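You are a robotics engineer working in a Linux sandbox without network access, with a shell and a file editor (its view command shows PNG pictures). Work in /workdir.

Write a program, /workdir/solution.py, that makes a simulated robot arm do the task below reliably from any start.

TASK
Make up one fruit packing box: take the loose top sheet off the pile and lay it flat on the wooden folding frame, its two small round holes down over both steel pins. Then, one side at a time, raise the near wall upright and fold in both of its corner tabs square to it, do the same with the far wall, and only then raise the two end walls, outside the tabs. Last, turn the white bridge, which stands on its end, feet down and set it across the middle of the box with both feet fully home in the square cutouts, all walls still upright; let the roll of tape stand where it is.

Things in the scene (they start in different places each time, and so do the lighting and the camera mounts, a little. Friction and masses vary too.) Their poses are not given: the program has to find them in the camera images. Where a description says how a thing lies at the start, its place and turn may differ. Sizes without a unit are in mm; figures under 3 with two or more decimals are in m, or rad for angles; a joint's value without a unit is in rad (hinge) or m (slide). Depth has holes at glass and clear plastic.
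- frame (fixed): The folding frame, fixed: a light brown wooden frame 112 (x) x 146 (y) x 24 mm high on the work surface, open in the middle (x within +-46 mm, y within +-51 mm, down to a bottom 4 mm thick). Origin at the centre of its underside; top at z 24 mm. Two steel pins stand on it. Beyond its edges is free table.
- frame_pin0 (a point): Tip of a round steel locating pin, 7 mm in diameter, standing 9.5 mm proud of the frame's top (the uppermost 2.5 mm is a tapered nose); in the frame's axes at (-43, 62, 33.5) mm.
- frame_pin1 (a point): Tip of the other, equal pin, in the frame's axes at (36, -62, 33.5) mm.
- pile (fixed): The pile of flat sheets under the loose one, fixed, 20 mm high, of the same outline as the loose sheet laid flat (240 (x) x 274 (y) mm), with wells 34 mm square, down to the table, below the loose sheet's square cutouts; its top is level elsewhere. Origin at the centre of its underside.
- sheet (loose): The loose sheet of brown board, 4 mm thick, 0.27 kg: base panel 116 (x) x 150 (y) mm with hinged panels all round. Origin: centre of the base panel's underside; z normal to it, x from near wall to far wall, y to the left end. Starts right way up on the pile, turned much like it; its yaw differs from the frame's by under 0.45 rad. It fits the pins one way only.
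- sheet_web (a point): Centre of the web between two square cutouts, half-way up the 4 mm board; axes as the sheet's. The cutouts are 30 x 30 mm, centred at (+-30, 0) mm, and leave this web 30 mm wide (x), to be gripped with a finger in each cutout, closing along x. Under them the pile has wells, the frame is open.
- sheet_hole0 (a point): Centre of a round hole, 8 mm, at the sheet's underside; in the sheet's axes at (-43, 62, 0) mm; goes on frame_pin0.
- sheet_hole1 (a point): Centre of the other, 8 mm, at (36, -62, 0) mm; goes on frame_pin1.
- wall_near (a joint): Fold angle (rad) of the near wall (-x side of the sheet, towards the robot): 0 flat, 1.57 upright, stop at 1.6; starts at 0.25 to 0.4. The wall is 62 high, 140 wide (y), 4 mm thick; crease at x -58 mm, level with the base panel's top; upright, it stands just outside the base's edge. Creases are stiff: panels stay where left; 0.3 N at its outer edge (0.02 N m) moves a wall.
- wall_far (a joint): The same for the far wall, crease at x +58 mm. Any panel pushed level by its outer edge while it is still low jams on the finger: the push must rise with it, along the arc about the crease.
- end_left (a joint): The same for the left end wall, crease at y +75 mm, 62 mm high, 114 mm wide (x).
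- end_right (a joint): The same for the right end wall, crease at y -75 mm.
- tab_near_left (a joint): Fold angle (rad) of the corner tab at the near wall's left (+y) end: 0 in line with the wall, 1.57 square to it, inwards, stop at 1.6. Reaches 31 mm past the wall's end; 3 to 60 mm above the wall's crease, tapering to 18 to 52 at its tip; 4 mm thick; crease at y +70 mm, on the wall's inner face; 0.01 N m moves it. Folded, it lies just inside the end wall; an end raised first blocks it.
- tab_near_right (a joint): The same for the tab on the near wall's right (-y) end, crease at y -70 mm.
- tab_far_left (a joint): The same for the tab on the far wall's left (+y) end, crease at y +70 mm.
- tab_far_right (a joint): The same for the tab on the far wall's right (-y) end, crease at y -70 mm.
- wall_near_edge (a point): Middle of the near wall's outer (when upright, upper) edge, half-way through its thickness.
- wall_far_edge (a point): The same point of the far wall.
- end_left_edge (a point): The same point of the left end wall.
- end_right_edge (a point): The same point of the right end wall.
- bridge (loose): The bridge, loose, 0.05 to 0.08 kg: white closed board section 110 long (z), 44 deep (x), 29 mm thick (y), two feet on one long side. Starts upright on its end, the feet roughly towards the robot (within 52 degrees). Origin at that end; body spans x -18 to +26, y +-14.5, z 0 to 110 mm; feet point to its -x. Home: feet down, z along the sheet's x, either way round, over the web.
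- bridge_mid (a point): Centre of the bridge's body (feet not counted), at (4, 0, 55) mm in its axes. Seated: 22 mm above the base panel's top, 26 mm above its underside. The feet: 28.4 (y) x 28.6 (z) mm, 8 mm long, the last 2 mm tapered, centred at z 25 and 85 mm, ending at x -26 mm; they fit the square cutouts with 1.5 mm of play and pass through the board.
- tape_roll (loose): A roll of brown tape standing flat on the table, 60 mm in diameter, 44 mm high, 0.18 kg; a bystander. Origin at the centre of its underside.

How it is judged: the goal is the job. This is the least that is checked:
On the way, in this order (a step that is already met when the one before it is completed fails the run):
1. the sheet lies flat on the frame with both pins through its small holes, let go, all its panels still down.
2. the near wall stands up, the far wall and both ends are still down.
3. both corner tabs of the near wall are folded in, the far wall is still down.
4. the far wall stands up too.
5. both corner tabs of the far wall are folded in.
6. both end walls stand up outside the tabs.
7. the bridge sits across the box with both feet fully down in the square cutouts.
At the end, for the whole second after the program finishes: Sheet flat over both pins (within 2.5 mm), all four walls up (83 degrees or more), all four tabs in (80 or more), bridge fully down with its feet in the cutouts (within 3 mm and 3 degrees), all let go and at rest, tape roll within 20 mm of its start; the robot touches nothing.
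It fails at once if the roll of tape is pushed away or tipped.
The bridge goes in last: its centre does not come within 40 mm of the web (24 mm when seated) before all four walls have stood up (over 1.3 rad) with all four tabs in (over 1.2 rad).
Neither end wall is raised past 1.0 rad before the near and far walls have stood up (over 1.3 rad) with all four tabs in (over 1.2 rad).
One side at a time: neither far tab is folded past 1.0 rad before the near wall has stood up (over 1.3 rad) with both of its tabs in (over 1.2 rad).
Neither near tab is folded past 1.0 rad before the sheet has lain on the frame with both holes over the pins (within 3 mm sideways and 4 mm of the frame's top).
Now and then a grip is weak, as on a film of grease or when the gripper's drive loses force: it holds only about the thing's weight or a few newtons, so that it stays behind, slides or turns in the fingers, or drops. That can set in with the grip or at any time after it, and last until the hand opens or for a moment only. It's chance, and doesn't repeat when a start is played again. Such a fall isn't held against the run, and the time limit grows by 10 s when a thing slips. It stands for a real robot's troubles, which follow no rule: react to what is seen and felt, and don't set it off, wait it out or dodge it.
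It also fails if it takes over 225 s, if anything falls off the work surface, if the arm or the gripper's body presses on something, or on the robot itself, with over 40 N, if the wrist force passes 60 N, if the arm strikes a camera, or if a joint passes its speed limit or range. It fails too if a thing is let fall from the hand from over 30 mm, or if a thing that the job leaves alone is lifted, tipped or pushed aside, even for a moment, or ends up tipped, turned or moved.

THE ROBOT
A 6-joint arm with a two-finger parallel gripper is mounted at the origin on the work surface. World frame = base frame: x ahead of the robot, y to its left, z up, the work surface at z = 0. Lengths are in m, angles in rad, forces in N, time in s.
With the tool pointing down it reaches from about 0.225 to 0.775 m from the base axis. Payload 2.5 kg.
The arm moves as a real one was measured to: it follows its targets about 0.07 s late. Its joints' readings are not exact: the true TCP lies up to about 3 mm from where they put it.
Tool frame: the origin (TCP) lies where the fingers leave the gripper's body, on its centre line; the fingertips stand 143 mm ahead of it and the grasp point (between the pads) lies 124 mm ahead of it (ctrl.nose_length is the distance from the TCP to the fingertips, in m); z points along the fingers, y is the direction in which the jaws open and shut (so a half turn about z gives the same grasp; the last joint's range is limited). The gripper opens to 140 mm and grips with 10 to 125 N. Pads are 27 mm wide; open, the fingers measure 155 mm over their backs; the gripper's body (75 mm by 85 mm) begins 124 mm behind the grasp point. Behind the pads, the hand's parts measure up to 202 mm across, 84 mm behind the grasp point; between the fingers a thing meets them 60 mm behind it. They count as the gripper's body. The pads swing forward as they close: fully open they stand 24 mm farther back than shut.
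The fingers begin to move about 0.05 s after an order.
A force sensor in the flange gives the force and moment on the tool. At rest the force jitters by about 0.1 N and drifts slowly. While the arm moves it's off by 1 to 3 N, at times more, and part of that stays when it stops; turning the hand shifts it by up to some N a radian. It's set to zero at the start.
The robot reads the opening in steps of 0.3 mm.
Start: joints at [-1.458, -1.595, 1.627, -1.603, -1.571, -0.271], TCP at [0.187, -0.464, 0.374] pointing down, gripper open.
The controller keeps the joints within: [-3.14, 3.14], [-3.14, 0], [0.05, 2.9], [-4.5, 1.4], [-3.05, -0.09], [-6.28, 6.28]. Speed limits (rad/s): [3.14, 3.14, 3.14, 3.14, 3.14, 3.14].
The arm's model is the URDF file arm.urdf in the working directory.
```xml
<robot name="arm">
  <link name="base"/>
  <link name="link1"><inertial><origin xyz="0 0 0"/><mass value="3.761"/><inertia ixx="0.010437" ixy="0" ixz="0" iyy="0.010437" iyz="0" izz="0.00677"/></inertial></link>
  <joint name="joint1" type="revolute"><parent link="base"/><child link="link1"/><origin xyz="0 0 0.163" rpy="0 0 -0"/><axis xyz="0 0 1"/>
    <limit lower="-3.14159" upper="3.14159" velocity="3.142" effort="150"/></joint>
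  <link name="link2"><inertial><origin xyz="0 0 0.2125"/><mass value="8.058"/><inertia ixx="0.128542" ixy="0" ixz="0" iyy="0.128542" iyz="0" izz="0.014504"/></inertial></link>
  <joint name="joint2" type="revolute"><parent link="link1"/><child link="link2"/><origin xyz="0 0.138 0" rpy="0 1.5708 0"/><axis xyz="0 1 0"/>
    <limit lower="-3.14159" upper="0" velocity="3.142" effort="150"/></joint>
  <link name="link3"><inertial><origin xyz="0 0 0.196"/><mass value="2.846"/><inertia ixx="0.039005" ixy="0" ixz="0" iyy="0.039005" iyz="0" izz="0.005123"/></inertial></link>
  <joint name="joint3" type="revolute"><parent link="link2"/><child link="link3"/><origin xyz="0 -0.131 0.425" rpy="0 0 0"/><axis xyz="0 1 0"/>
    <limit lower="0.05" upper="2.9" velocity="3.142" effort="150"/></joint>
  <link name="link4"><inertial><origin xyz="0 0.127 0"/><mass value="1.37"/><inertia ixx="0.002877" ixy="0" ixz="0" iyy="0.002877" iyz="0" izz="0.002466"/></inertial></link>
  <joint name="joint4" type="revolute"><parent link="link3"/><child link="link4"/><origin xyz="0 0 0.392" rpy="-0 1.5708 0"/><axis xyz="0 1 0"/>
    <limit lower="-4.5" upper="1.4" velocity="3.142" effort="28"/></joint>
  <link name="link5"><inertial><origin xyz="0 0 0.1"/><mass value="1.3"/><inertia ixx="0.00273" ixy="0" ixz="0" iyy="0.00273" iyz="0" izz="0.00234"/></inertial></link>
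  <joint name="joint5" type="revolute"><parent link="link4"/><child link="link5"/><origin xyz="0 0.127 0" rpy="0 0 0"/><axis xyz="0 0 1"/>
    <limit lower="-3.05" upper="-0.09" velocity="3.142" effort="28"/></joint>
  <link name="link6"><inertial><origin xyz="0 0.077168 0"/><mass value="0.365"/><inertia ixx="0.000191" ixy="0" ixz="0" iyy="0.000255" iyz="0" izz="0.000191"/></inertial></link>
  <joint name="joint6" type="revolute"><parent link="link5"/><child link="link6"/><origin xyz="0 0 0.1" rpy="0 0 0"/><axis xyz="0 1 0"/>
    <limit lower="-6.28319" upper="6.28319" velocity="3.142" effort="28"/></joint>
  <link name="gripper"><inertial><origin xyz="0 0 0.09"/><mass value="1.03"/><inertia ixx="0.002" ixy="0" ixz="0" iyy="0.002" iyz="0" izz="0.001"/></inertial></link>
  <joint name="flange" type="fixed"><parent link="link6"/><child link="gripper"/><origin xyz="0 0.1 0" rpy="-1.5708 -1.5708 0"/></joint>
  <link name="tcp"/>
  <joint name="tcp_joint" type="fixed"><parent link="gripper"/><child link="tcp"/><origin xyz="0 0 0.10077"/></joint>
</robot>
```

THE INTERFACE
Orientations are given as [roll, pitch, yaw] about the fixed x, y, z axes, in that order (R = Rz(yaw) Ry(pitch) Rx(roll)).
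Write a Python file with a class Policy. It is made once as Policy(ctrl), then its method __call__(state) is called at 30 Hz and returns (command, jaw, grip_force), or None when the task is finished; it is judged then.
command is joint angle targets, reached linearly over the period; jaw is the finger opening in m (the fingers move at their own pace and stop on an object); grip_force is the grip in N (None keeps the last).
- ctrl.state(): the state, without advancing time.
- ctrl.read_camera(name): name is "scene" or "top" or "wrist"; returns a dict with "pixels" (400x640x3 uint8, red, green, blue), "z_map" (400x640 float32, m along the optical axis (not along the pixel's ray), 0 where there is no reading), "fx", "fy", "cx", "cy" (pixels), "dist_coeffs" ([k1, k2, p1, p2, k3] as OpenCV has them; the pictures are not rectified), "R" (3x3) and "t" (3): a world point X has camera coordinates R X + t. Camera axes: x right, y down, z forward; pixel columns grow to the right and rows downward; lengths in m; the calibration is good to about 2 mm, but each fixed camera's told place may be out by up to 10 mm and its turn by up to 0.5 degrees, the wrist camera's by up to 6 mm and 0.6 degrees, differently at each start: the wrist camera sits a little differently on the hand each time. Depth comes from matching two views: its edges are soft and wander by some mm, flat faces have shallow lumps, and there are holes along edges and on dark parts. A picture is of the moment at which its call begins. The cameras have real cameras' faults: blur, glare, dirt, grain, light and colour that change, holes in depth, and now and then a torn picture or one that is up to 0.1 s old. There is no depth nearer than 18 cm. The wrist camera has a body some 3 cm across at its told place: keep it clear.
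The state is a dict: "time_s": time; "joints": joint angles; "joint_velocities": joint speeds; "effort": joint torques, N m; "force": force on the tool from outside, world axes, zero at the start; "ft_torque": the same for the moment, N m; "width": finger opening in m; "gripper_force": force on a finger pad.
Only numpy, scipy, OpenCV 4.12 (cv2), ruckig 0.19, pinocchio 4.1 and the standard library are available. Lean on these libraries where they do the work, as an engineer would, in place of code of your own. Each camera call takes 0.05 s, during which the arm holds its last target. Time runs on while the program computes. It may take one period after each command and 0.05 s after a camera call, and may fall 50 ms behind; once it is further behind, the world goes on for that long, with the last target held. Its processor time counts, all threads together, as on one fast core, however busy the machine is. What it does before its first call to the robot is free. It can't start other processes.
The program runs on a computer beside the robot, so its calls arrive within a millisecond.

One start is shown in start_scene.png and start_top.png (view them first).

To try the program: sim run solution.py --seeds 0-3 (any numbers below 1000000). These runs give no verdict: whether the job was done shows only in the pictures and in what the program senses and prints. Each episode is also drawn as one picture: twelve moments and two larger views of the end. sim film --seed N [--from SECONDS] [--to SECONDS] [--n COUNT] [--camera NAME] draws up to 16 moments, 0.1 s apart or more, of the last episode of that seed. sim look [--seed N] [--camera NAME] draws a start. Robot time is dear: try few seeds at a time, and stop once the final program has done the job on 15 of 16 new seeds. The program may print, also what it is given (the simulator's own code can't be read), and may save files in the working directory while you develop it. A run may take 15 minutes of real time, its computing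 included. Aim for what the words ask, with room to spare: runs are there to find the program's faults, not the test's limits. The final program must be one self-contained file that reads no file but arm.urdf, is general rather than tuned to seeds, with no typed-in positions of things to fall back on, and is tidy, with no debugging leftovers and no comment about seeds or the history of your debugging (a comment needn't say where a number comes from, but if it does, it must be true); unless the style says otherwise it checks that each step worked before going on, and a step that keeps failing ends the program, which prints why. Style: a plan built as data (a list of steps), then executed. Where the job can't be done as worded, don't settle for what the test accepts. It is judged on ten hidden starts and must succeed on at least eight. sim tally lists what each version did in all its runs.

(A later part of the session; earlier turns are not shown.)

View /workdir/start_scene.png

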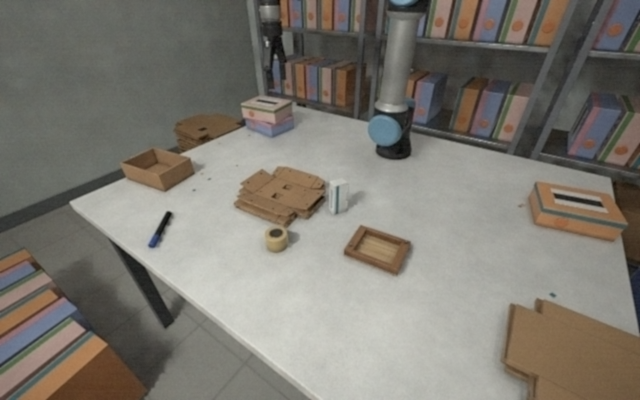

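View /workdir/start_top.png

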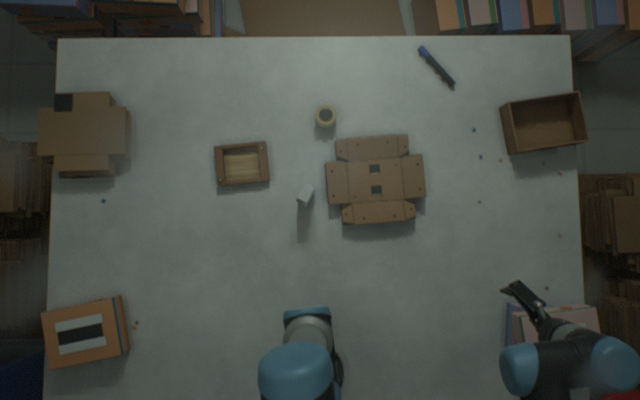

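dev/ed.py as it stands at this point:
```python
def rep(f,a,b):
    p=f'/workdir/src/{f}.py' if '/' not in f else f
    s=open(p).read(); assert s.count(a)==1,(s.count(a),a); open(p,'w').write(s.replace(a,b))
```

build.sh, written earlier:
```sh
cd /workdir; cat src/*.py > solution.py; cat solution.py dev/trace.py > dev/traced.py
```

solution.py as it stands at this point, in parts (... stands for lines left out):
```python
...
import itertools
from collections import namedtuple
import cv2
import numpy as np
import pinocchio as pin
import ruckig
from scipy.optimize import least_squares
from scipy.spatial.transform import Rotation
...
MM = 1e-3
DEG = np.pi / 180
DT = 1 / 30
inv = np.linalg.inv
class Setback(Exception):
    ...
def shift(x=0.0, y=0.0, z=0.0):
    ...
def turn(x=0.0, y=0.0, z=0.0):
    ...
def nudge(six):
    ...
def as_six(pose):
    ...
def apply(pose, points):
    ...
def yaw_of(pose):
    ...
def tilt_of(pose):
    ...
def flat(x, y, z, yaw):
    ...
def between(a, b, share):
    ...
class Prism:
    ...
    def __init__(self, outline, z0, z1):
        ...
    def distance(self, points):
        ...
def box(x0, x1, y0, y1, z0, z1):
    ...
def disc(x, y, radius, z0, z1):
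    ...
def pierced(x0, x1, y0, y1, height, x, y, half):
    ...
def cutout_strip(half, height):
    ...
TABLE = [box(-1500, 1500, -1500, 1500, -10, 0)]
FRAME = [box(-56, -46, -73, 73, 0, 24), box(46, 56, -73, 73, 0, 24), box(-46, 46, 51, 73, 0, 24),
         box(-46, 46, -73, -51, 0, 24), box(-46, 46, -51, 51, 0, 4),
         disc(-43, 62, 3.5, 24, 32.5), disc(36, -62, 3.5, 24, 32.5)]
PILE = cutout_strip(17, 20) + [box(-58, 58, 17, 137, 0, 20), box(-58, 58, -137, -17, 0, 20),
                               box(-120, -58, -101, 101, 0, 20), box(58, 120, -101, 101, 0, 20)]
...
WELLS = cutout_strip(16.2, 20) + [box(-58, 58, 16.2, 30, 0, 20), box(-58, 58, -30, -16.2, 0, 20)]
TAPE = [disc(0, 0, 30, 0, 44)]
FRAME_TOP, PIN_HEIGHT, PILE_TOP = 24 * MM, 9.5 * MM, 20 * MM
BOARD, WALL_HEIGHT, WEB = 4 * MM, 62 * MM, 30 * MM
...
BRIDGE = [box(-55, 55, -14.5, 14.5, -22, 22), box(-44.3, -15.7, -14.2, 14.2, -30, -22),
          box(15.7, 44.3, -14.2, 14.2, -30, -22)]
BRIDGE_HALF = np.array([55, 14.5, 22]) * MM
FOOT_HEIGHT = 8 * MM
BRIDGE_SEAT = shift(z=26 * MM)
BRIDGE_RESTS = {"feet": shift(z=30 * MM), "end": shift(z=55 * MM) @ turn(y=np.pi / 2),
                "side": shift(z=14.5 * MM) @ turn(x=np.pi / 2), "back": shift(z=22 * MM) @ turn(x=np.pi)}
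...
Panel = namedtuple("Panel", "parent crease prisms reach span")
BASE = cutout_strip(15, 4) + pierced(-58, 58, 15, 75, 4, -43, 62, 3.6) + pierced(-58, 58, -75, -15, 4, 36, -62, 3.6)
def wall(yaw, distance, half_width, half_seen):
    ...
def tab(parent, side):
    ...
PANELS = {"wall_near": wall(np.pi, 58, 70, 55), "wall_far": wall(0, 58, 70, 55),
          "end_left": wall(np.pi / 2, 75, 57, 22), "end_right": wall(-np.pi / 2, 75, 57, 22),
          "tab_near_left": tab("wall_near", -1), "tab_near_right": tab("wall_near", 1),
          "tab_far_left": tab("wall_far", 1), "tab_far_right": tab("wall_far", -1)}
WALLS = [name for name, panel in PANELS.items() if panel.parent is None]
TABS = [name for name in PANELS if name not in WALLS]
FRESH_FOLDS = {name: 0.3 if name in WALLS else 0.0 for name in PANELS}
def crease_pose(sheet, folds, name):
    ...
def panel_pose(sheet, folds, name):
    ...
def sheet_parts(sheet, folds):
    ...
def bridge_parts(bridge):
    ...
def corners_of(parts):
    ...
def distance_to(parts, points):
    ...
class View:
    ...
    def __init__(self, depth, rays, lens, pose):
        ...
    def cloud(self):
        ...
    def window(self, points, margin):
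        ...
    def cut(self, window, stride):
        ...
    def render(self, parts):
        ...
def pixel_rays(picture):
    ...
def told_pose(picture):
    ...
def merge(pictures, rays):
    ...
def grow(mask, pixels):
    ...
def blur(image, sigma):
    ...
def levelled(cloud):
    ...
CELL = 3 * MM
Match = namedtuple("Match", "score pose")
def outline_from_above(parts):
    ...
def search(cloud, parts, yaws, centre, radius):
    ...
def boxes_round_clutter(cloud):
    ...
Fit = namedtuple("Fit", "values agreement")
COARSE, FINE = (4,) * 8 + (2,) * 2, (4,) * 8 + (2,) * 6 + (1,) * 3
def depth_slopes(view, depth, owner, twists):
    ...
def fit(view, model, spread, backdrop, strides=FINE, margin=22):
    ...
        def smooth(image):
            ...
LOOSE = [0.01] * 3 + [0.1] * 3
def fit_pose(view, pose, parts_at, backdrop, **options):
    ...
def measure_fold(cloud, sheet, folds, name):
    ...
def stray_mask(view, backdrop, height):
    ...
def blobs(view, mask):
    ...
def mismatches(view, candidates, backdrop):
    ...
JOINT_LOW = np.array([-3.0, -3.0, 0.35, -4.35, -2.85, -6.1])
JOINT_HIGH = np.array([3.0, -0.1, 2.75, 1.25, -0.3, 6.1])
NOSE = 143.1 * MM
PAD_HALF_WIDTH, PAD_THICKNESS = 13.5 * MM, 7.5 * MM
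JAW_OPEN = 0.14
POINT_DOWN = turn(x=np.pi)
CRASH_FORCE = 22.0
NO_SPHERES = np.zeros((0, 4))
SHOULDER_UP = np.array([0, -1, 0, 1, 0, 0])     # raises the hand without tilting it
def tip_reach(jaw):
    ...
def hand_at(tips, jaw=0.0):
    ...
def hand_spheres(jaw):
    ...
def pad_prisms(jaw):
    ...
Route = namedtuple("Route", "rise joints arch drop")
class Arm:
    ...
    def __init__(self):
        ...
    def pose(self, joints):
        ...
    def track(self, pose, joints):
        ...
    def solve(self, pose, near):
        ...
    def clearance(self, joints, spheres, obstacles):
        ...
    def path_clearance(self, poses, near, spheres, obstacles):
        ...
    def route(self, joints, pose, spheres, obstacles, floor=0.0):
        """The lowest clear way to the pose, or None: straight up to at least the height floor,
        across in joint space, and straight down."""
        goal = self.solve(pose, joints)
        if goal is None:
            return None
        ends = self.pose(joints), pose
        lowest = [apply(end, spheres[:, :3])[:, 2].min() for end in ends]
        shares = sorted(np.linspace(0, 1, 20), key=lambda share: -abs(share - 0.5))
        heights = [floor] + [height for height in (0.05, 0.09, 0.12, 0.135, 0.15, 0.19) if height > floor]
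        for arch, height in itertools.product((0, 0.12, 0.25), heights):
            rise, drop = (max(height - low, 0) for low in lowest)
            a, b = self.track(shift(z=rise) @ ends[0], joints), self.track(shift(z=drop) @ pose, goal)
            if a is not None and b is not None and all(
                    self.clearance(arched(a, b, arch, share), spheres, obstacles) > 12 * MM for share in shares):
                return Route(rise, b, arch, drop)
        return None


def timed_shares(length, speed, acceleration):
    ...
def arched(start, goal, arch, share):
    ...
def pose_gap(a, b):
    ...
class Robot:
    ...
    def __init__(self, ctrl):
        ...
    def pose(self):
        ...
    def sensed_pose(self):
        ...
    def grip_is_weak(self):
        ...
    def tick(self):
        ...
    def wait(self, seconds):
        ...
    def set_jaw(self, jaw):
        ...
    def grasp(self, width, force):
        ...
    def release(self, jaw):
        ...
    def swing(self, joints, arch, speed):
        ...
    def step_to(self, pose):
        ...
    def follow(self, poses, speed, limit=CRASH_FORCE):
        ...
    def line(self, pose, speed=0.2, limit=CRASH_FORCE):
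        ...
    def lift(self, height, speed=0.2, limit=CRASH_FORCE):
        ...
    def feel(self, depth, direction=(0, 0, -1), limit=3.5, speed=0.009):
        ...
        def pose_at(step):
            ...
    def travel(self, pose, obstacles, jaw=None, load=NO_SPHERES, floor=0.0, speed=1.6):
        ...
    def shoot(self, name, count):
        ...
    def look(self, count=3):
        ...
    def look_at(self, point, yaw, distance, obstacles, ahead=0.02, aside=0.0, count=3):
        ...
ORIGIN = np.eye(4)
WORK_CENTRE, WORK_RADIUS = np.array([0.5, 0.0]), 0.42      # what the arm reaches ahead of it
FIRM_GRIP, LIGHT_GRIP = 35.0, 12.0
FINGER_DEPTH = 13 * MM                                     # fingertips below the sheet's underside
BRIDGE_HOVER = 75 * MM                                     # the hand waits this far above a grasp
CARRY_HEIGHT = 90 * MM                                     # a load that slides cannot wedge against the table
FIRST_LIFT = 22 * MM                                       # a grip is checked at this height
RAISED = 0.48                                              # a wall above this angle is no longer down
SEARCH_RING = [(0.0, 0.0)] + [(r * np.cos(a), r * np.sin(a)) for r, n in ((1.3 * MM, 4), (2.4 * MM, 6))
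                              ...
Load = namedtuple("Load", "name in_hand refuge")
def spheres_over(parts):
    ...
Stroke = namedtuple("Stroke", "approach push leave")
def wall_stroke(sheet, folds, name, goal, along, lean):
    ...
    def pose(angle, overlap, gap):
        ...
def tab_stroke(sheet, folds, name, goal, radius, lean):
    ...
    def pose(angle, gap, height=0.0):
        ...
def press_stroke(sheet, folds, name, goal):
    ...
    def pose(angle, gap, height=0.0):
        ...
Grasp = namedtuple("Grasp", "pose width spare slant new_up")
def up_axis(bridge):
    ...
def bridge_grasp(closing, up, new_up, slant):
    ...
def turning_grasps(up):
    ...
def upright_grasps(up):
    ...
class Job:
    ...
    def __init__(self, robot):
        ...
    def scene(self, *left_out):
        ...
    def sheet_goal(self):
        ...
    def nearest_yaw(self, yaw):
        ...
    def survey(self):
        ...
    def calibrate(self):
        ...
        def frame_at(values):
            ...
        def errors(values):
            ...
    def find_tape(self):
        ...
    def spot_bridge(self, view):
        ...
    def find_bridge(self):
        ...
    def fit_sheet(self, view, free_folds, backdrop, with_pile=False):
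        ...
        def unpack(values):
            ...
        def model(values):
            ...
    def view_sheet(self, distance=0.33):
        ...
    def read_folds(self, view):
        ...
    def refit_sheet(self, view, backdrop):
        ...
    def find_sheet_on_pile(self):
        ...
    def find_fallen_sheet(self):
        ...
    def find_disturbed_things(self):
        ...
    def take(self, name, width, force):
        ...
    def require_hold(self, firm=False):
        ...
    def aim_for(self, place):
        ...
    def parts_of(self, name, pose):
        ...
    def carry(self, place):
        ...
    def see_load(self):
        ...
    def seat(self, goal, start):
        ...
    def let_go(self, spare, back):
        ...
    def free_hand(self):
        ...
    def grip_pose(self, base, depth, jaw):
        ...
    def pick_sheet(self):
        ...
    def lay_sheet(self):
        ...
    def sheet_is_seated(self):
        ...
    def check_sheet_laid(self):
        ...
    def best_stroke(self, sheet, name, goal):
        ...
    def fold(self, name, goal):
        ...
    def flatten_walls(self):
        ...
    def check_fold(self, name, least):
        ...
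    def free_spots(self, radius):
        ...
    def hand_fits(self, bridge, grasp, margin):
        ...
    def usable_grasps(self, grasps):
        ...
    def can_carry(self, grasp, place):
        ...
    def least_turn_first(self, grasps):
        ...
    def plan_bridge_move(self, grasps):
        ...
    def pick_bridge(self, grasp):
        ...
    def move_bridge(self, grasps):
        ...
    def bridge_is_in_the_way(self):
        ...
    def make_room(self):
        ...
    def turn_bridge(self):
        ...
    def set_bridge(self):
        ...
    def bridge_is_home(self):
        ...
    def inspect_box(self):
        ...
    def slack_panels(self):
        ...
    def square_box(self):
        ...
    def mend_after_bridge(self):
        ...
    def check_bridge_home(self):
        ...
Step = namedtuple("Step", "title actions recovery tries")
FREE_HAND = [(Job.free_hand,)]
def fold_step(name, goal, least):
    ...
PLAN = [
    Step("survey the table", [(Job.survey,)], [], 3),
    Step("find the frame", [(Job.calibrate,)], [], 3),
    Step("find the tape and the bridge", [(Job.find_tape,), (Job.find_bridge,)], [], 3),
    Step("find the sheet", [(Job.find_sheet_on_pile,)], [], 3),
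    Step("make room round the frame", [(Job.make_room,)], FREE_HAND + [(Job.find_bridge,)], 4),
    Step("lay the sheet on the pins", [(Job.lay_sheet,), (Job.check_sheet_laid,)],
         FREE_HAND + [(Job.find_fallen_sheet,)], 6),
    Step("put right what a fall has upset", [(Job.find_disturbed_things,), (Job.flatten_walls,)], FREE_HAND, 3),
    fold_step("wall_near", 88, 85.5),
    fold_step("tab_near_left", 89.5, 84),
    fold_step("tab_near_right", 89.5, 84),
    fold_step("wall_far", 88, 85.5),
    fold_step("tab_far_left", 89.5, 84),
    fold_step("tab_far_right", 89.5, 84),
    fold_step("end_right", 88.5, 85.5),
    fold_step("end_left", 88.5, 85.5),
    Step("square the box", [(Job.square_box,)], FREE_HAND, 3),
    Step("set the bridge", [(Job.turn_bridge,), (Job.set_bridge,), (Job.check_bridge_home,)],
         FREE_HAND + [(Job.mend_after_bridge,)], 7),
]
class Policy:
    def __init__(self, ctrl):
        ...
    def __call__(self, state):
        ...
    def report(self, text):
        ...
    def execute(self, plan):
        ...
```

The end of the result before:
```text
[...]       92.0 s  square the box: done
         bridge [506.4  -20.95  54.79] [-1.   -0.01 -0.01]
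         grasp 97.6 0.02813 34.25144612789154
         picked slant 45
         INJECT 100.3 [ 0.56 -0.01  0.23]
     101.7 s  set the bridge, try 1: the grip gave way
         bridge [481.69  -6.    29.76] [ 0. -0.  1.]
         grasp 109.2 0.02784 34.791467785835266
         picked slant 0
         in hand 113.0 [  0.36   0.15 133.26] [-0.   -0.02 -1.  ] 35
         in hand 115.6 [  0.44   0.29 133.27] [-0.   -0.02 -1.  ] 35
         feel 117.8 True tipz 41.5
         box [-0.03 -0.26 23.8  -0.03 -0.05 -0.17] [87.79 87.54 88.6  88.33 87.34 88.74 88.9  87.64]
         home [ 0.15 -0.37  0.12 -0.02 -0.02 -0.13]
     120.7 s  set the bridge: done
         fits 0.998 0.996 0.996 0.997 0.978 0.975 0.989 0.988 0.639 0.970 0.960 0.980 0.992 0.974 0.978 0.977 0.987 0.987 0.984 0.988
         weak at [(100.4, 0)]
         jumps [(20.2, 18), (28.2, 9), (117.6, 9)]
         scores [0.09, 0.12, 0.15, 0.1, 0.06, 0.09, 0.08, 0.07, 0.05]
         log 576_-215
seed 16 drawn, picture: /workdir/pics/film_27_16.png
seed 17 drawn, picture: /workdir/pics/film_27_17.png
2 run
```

```bash
cd /workdir; python3 - <<'E'
import sys,re; sys.path.insert(0,'dev')
from ed import rep
rep('40_robot','''        """The lowest clear way to the pose, or None: straight up to at least the height floor,
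        across in joint space, and straight down."""''','''        """The lowest clear way to the pose, or None: straight up, across in joint space
        keeping above the height floor, and straight down."""''')
rep('40_robot','''        for arch, height in itertools.product((0, 0.12, 0.25), heights):
''','''
        def is_clear(q):
            return (apply(self.pose(q), spheres[:, :3])[:, 2].min() > floor - 5 * MM
                    and self.clearance(q, spheres, obstacles) > 12 * MM)

        for arch, height in itertools.product((0, 0.12, 0.25), heights):
''')
rep('40_robot','''            if a is not None and b is not None and all(
                    self.clearance(arched(a, b, arch, share), spheres, obstacles) > 12 * MM for share in shares):''','''            if a is not None and b is not None and all(is_clear(arched(a, b, arch, share)) for share in shares):''')
rep('40_robot','key=lambda share: -abs(share - 0.5))','key=lambda share: -abs(share - 0.5))     # the ends fail soonest')
E
sh build.sh; export OMP_NUM_THREADS=1; rm data/mock*; for a in "0 50 0" "200 250 0" "300 350 0" "160 210 1"; do python3 dev/mock.py $a > "data/mock_${a// /_}.txt" 2>&1 & done; wait; cat data/mock_* | awk '/try|stopp|Err/ || $5>3 || $9<6'; cat data/mock_* | wc -l;  cat data/mock_*_0.txt | grep -o '\[[0-9, ]*\] $' | sort | uniq -c; (cat dev/traced.py dev/inject.py; echo 'DROPS={2:.3,4:.6}') > dev/drop.py; sim run dev/drop.py --seeds 16 | cut -c1-170 | grep -vE 'fold|wall_|tab_|end_'; sed -n '/def pick_sheet/,$p' solution.py
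```

```text
205 t 115 cpu 6.4 v 2.28 tape 22 [0, 30, 0] 
304 t 112 cpu 3.8 v 2.28 tape 33 [30, 0] 
200
      3 [0, 30, 0] 
      1 [0, 38, 0] 
     10 [0, 45, 0] 
     14 [23, 0] 
     22 [30, 0] 
     23 [38, 0] 
     77 [45, 0] 
seed 16: ran (170.68 s, 9.72 s of it while the program computed)
  peaks (forces smoothed over 0.04 s; joint_speed as a share of its limit): {'wrist_N': 40.22, 'joint_speed': 0.72}
  printed:
       0.6 s  survey the table: done
         calib [-0.33 -3.66  2.66  3.02 -1.85 -6.45 -1.1   4.11  0.85 -5.42  7.04] worst [0.68 0.91 0.92 0.31 0.21 1.7 ]
       8.9 s  find the frame: done
         tape [694.74  -7.97] clutter []
         bridge [487.79  50.8   55.16] [-1.   -0.03 -0.01]
      12.3 s  find the tape and the bridge: done
         on pile [ 574.12 -206.61   -0.33   -0.2    -0.26   12.94] [ 5.86 -5.99 20.    0.    0.   -1.88] [ 0.35  0.39  0.4   0.35  0.    0.03  0.   -0.01]
      14.5 s  find the sheet: done
      14.5 s  make room round the frame: done
         feel 17.9 True tipz 20.9
         feel 20.3 False tipz 6.8
         grasp 20.6 0.02929 12.520826160907745
         in hand 22.0 [ -1.2   -0.07 129.36] [ 0. -0. -1.] 36
         in hand 26.0 [ -1.19  -0.08 129.38] [ 0. -0. -1.] 36
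         feel 28.8 True tipz 11.1
         laid [ 0.28 -0.48 23.97 -0.04 -0.08 -0.09]
      30.9 s  lay the sheet on the pins: done
      30.9 s  put right what a fall has upset: done
         box [ 0.46 -0.17 24.33  0.01 -0.03 -0.16] [87.61 87.7  88.32 88.29 87.85 88.49 87.62 88.27]
      98.4 s  square the box: done
         bridge [487.31  51.57  55.34] [-1.   -0.01 -0.01]
         grasp 104.3 0.02813 34.49624240398407
         picked slant 45
         INJECT 106.7 [0.51 0.08 0.29]
     107.9 s  set the bridge, try 1: the grip gave way
         bridge [326.58  56.91  14.6 ] [-0.  1.  0.]
         grasp 116.4 0.10846 38.01576554775238
         picked slant 45
         feel 124.3 True tipz 27.6
         bridge [355.55  63.98  29.93] [-0.   -0.02  1.  ]
         grasp 130.7 0.02784 34.32605445384979
         picked slant 0
         INJECT 133.1 [0.5  0.15 0.29]
     133.6 s  set the bridge, try 2: the bridge slipped out of the fingers
     134.5 s  set the bridge, try 3: the hand ran into something
         bridge [544.52 199.06  85.17] [-0.79 -0.    0.61]
         box [ 0.36 -0.02 24.3   0.02 -0.08 -0.14] [86.54 87.58 88.37 87.53 88.08 88.49 87.77 87.9 ]
         bridge [544.63 198.95  85.43] [-0.79  0.02  0.61]
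         grasp 144.9 0.02813 36.81827008724213
         picked slant 45
         feel 151.4 True tipz 24.3
         bridge [386.85 232.4   29.72] [-0. -0.  1.]
         grasp 157.3 0.02784 35.004236698150635
         picked slant 0
         in hand 161.5 [  0.19  -0.04 133.15] [-0. -0. -1.] 35
         in hand 163.9 [  0.26   0.11 133.16] [-0.  0. -1.] 35
         feel 166.1 True tipz 41.1
         box [ 0.4  -0.05 24.29  0.01 -0.05 -0.13] [86.44 87.74 88.44 87.5  87.77 88.16 88.07 87.7 ]
         home [   0.11    0.22    0.18    0.     -0.04 -179.93]
     169.0 s  set the bridge: done
         fits 0.998 0.996 0.997 0.998 0.978 0.973 0.988 0.988 0.682 0.966 0.955 0.978 0.988 0.974 0.986 0.988 0.978 0.986 0.989 0.982 0.982 0.989 0.989 0.989 0.991
         weak at [(106.7, 0), (133.1, 0)]
         jumps [(133.6, 36), (134.7, 32), (124.4, 18)]
         scores [0.08, 0.11, 0.14, 0.11, 0.07, 0.1, 0.07, 0.08, 0.06]
         log 568_233
seed 16 drawn, picture: /workdir/pics/film_28_16.png
1 run
    def pick_sheet(self):
        robot, jaw = self.robot, WEB + 6 * MM
        yield from robot.travel(self.grip_pose(self.sheet, -40 * MM, jaw), self.scene(), jaw)
        yield from robot.line(self.grip_pose(self.sheet, -9 * MM, jaw), 0.1)
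        inwards, on_pile = -self.sheet[:3, 2], inv(self.pile) @ self.sheet
        touched = yield from robot.feel(15 * MM, inwards)
        if touched:
            yield from robot.lift(0.8 * MM, 0.02)
        depth = -(inv(self.sheet) @ robot.pose @ shift(z=tip_reach(jaw)))[2, 3]
        if depth < -BOARD:
            raise Setback("the fingers missed the cutouts")
        if np.linalg.norm(on_pile[:2, 3]) < 0.04 and abs(on_pile[2, 3] - PILE_TOP) < 2 * MM:
            # The fingers push the sheet square over the pile's wells, and can then go deep.
            wells = self.sheet @ inv(flat(*on_pile[:2, 3], 0, yaw_of(on_pile)))
            yield from robot.line(self.grip_pose(wells, depth, jaw), 0.03)
            self.sheet, touched = wells, False
        if not touched and (yield from robot.feel(FINGER_DEPTH - depth, inwards, speed=0.014)):
            yield from robot.lift(0.8 * MM, 0.02)
        # A light grip at first keeps the pads from squeezing in against the wells' sides.
        yield from self.take("sheet", WEB, LIGHT_GRIP)

    def lay_sheet(self):
        if self.sheet_is_seated():
            return
        goal = self.sheet_goal
        yield from self.pick_sheet()
        yield from self.see_load()
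        self.require_hold(firm=True)
        self.aim_for(goal)
        yield from self.carry(shift(z=35 * MM) @ goal)
        yield from self.see_load()
        yield from self.seat(goal, PIN_HEIGHT + 3 * MM)
        yield from self.let_go(12 * MM, 50 * MM)

    def sheet_is_seated(self):
        miss = inv(self.sheet_goal) @ self.sheet
        return (np.linalg.norm(miss[:2, 3]) < 2.2 * MM and abs(miss[2, 3]) < 1.8 * MM
                and tilt_of(miss) < 1.3 * DEG and abs(yaw_of(miss)) < 2 * DEG)

    def check_sheet_laid(self):
        view = yield from self.view_sheet(0.30)
        if not self.refit_sheet(view, self.scene("sheet")) or not self.sheet_is_seated():
            raise Setback("the sheet is not flat over both pins")

    # -------- folding

    def best_stroke(self, sheet, name, goal):
        """The first stroke with ample room, or else the roomiest, and its clearance."""
        if name in WALLS and goal < 1.0:
            strokes = [press_stroke(sheet, self.folds, name, goal)]
        elif name in WALLS:
            strokes = (wall_stroke(sheet, self.folds, name, goal, along * MM, lean * DEG)
                       for lean in (20, 10, 0) for along in (0, 22, -22, 47, -47))
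        else:
            strokes = (tab_stroke(sheet, self.folds, name, goal, radius * MM, lean * DEG)
                       for radius in (25, 18) for lean in (7, 0))
        spheres, obstacles, rated = hand_spheres(0.0), self.scene("sheet", "table"), []
        for stroke in strokes:
            path = stroke.approach + stroke.push[::3] + stroke.leave
            rated.append((stroke, self.arm.path_clearance(path, self.robot.joints, spheres, obstacles)))
            if rated[-1][1] > 10 * MM:
                break
        return max(rated, key=lambda entry: entry[1])

    def fold(self, name, goal):
        robot = self.robot
        stroke, room = self.best_stroke(self.sheet, name, goal + self.shortfalls[name])
        if room < 1 * MM:
            raise Setback(f"there is no room for the fingers at {name}")
        robot.grip = FIRM_GRIP
        yield from robot.travel(stroke.approach[0], self.scene(), 0.0)
        yield from robot.line(stroke.approach[1], 0.12, limit=12.0)
        yield from robot.line(stroke.push[0], 0.04, limit=12.0)
        yield from robot.follow(stroke.push[1:], 0.06 if name in WALLS else 0.14, limit=12.0)
        yield from robot.wait(0.1)
        self.folds[name] = goal
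        yield from robot.follow(stroke.leave, 0.15)

    def flatten_walls(self):
        """Press down again any wall that a fall has left raised."""
        raised = [name for name in WALLS if self.folds[name] > RAISED]
        for name in raised:
            yield from self.fold(name, FRESH_FOLDS[name])
        if raised:
            yield from self.check_sheet_laid()
        if max(self.folds[name] for name in WALLS) > RAISED:
            raise Setback("a wall is still raised")

    def check_fold(self, name, least):
        """Look at the panel's inner face from across the box and measure its angle."""
        panel = panel_pose(self.sheet, dict(self.folds, **{name: np.pi / 2}), name)
        middle = apply(panel, [np.mean(PANELS[name].reach), 0, 0])
        view = yield from self.robot.look_at(middle, np.arctan2(panel[1, 2], panel[0, 2]), 0.27, self.scene(),
                                             ahead=0.10, count=2)
        angle = measure_fold(view.cloud(), self.sheet, self.folds, name)
        if angle is None:
            raise Setback(f"{name} is not to be seen")
        short, self.folds[name] = self.folds[name] - angle, angle
        if angle < least:
            # A near miss is made up for by pushing further the next time.
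            if short < 10 * DEG:
                self.shortfalls[name] = min(self.shortfalls[name] + 0.7 * short, 7 * DEG)
            raise Setback(f"{name} stands at only {angle / DEG:.0f} degrees")

    # -------- the bridge

    def free_spots(self, radius):
        """Places on the table within easy reach for a thing of that radius: roomy ones near the bridge first."""
        spots = np.array([(r * np.cos(a), r * np.sin(a), 0.015) for r in np.arange(0.36, 0.67, 0.03)
                          for a in np.arange(-0.9, 0.91, 0.09)])
        room = distance_to(self.scene("bridge", "table") + sheet_parts(self.sheet_goal, self.folds), spots) - radius
        cost = np.linalg.norm(spots[:, :2] - self.bridge[:2, 3], axis=1) * 0.1 - np.minimum(room, 0.06)
        return [spots[k, :2] for k in np.argsort(cost)[:16] if room[k] > 0.02]

    def hand_fits(self, bridge, grasp, margin):
        """Whether the opened hand can come down on the bridge at that pose, and leave it again."""
        path = [shift(z=height) @ bridge @ grasp.pose for height in (BRIDGE_HOVER, 0.04, 0)]
        spheres, near = hand_spheres(grasp.width + grasp.spare), self.robot.joints
        return (self.arm.path_clearance(path, near, spheres, self.scene("bridge", "table")) > margin
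                and self.arm.path_clearance(path[-1:], near, spheres, [(ORIGIN, TABLE)]) > -4 * MM)

    def usable_grasps(self, grasps):
        """Those of the grasps that the hand can get to from where it is."""
        for grasp in self.least_turn_first(grasps):
            spheres = np.vstack([hand_spheres(JAW_OPEN), hand_spheres(grasp.width + grasp.spare)])
            if self.hand_fits(self.bridge, grasp, 4 * MM) and self.arm.route(
                    self.robot.joints, shift(z=BRIDGE_HOVER) @ self.bridge @ grasp.pose, spheres, self.scene()):
                yield grasp

    def can_carry(self, grasp, place):
        lifted = self.arm.solve(shift(z=FIRST_LIFT) @ self.bridge @ grasp.pose, self.robot.joints)
        spheres = np.vstack([hand_spheres(grasp.width), spheres_over(bridge_parts(inv(grasp.pose)))])
        hover = shift(z=CARRY_HEIGHT) @ place @ grasp.pose
        return lifted is not None and bool(self.arm.route(lifted, hover, spheres, self.scene("bridge"), CARRY_HEIGHT))

    def least_turn_first(self, grasps):
        """The grasps as they come, but like ones in the order of how far the hand has to turn."""
        hand = self.robot.pose
        return [grasp for _, group in itertools.groupby(grasps, key=lambda grasp: (grasp.slant, grasp.width))
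                for grasp in sorted(group, key=lambda grasp: -hand[:3, 1] @ (self.bridge @ grasp.pose)[:3, 1])]

    def plan_bridge_move(self, grasps):
        """The first of the grasps that has room, and a place to set the bridge down from which it can go on."""
        for grasp in self.usable_grasps(grasps):
            closing = grasp.pose[:3, 1]
            rest = shift(z=np.abs(grasp.new_up) @ BRIDGE_HALF + FOOT_HEIGHT * (grasp.new_up[2] > 0.5))
            rest[:3, :3] = closing, np.cross(grasp.new_up, closing), grasp.new_up
            yaw = np.arctan2(*(self.bridge[:2, :3] @ closing)[::-1])
            spots = self.free_spots(np.linalg.norm(corners_of(bridge_parts(rest))[:, :2], axis=1).max())
            for swing, spot in itertools.product(np.array([0, 1, -1, 2, -2, 3, -3, 4, -4]) * 30 * DEG, spots):
                place = flat(*spot, 0, yaw + swing) @ rest
                onward = turning_grasps(grasp.new_up)[:4] if grasp.new_up[2] < 0.5 else upright_grasps(grasp.new_up)
                if (self.hand_fits(place, grasp, 15 * MM) and any(self.hand_fits(place, g, 20 * MM) for g in onward)
                        and self.can_carry(grasp, place)):
                    return grasp, place
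        raise Setback("there is no way to take the bridge")

    def pick_bridge(self, grasp):
        robot, hand = self.robot, self.bridge @ grasp.pose
        yield from robot.travel(shift(z=BRIDGE_HOVER) @ hand, self.scene(), grasp.width + grasp.spare)
        yield from robot.line(hand, 0.09, limit=12.0)
        yield from self.take("bridge", grasp.width, FIRM_GRIP)

    def move_bridge(self, grasps):
        robot = self.robot
        grasp, place = self.plan_bridge_move(grasps)
        yield from self.pick_bridge(grasp)
        self.aim_for(place)
        yield from self.carry(shift(z=CARRY_HEIGHT) @ place)
        hand = self.load.refuge
        # If the grip has faltered the bridge may hang lower, so then the whole way down is felt.
        if not robot.faltered:
            yield from robot.line(shift(z=9 * MM) @ hand, 0.08, limit=8.0)
        yield from robot.feel(robot.pose[2, 3] - hand[2, 3] + 5 * MM, speed=0.011)
        yield from self.let_go(grasp.spare, BRIDGE_HOVER)

    def bridge_is_in_the_way(self):
        """Whether the sheet would brush the bridge on its way down, or the fingers when they raise an end wall."""
        outline = spheres_over(bridge_parts(self.bridge))[:, :3] * (1, 1, 0) + (0, 0, PILE_TOP / 2)
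        return distance_to([(self.frame, PILE)], outline).min() < 10 * MM or any(
            self.best_stroke(self.sheet_goal, name, np.pi / 2)[1] < 5 * MM
            and np.linalg.norm((crease_pose(self.sheet_goal, self.folds, name) - self.bridge)[:2, 3]) < 0.13
            for name in ("end_left", "end_right"))

    def make_room(self):
        """Stand the bridge further off, unturned, if it is too close to the frame."""
        if self.bridge_is_in_the_way():
            yield from self.move_bridge(upright_grasps(up_axis(self.bridge)))
            yield from self.find_bridge()
            if self.bridge_is_in_the_way():
                raise Setback("the bridge is still in the way")

    def turn_bridge(self):
        """Set the bridge down on its feet, by as many quarter turns as that takes.
        Where there is no room for a slanted hold it is first moved, as it lies, to where there is."""
        for _ in range(5):
            yield from self.find_bridge()
            up = up_axis(self.bridge)
            if up[2] > 0:
                return
            yield from self.move_bridge(turning_grasps(up) + upright_grasps(up))
        raise Setback("the bridge is still not on its feet")

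    def set_bridge(self):
        if self.bridge_is_home():
            return
        robot = self.robot
        grasp = next(self.usable_grasps(upright_grasps(up_axis(self.bridge))), None)
        if grasp is None:
            raise Setback("there is no room to take the bridge from above")
        yield from self.pick_bridge(grasp)
        goal = self.sheet @ BRIDGE_SEAT
        if (goal @ grasp.pose)[:3, 0] @ robot.pose[:3, 0] < 0:
            goal = goal @ turn(z=np.pi)
        # In through the middle of the gap that the near and far walls leave.
        lean = WALL_HEIGHT * (np.cos(self.folds["wall_far"]) - np.cos(self.folds["wall_near"])) / 2
        above = shift(*self.sheet[:3, 0] * lean) @ shift(z=WALL_HEIGHT + 35 * MM) @ goal
        yield from self.carry(above)
        yield from self.see_load()
        yield from robot.line(above @ inv(self.load.in_hand), 0.06)
        self.aim_for(goal)
        yield from robot.line(shift(z=-WALL_HEIGHT - 17 * MM) @ robot.pose, 0.07, limit=8.0)
        yield from self.see_load()
        yield from self.seat(goal, FOOT_HEIGHT + 3 * MM)
        yield from self.let_go(16 * MM, BRIDGE_HOVER)

    def bridge_is_home(self):
        miss = inv(self.sheet @ BRIDGE_SEAT) @ self.bridge
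        return np.abs(miss[:3, 3]).max() < 1.8 * MM and tilt_of(miss) < 1.8 * DEG and abs(miss[1, 0]) < 2 * DEG

    def inspect_box(self):
        """Measure the whole box from above."""
        yaw = self.nearest_yaw(yaw_of(self.sheet))
        view = yield from self.robot.look_at(self.sheet[:3, 3], yaw, 0.29, self.scene(), ahead=0.012)
        if not self.refit_sheet(view, self.scene("sheet")):
            raise Setback("the box does not fit its picture")
        if not self.sheet_is_seated():
            raise Setback("the box is no longer flat over both pins")
        return view

    def slack_panels(self):
        return [name for name in PANELS if self.folds[name] < (84.5 if name in WALLS else 82) * DEG]

    def square_box(self):
        """Push up again any wall that has sagged, until the whole box is square."""
        yield from self.inspect_box()
        walls = [name for name in self.slack_panels() if name in WALLS]
        for name in walls:
            yield from self.fold(name, 88.5 * DEG)
        if walls:
            yield from self.inspect_box()
        if self.slack_panels():
            raise Setback(f"not square: {', '.join(self.slack_panels())}")

    def mend_after_bridge(self):
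        """A bridge that came down at the box may have pushed a wall out."""
        if np.linalg.norm(self.bridge[:2, 3] - self.sheet[:2, 3]) < 0.14:
            yield from self.find_bridge()
            yield from self.square_box()

    def check_bridge_home(self):
        view = yield from self.inspect_box()
        pose, agreement = fit_pose(view, self.bridge, bridge_parts, self.scene("bridge"))
        if agreement > 0.85:
            self.bridge = pose
        if agreement <= 0.85 or not self.bridge_is_home():
            raise Setback("the bridge is not home")
        if self.slack_panels():
            raise Setback(f"not square: {', '.join(self.slack_panels())}")


# ---------------------------------------------------------------- the plan

# An action is a method of Job and its arguments.  A step's actions are run in turn; if one of
# them reports a setback, the recovery actions are run and the step is tried again.
Step = namedtuple("Step", "title actions recovery tries")
FREE_HAND = [(Job.free_hand,)]


def fold_step(name, goal, least):
    return Step(f"fold {name}", [(Job.fold, name, goal * DEG), (Job.check_fold, name, least * DEG)],
                FREE_HAND + [(Job.check_fold, name, -np.inf)], 3)


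PLAN = [
    Step("survey the table", [(Job.survey,)], [], 3),
    Step("find the frame", [(Job.calibrate,)], [], 3),
    Step("find the tape and the bridge", [(Job.find_tape,), (Job.find_bridge,)], [], 3),
    Step("find the sheet", [(Job.find_sheet_on_pile,)], [], 3),
    Step("make room round the frame", [(Job.make_room,)], FREE_HAND + [(Job.find_bridge,)], 4),
    Step("lay the sheet on the pins", [(Job.lay_sheet,), (Job.check_sheet_laid,)],
         FREE_HAND + [(Job.find_fallen_sheet,)], 6),
    Step("put right what a fall has upset", [(Job.find_disturbed_things,), (Job.flatten_walls,)], FREE_HAND, 3),
    fold_step("wall_near", 88, 85.5),
    fold_step("tab_near_left", 89.5, 84),
    fold_step("tab_near_right", 89.5, 84),
    fold_step("wall_far", 88, 85.5),
    fold_step("tab_far_left", 89.5, 84),
    fold_step("tab_far_right", 89.5, 84),
    fold_step("end_right", 88.5, 85.5),
    fold_step("end_left", 88.5, 85.5),
    Step("square the box", [(Job.square_box,)], FREE_HAND, 3),
    Step("set the bridge", [(Job.turn_bridge,), (Job.set_bridge,), (Job.check_bridge_home,)],
         FREE_HAND + [(Job.mend_after_bridge,)], 7),
]


class Policy:
    def __init__(self, ctrl):
        self.robot = Robot(ctrl)
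        self.job = Job(self.robot)
        self.commands = self.execute(PLAN)

    def __call__(self, state):
        self.robot.state = state
        return next(self.commands, None)

    def report(self, text):
        print(f"{self.robot.state['time_s']:6.1f} s  {text}")

    def execute(self, plan):
        for step in plan:
            for attempt in range(1, step.tries + 1):
                try:
                    for action, *arguments in (step.recovery if attempt > 1 else []) + step.actions:
                        yield from action(self.job, *arguments)
                except Setback as why:
                    self.report(f"{step.title}, try {attempt}: {why}")
                else:
                    self.report(f"{step.title}: done")
                    break
            else:
                self.report(f"stopped: could not {step.title} in {step.tries} tries")
                return
```

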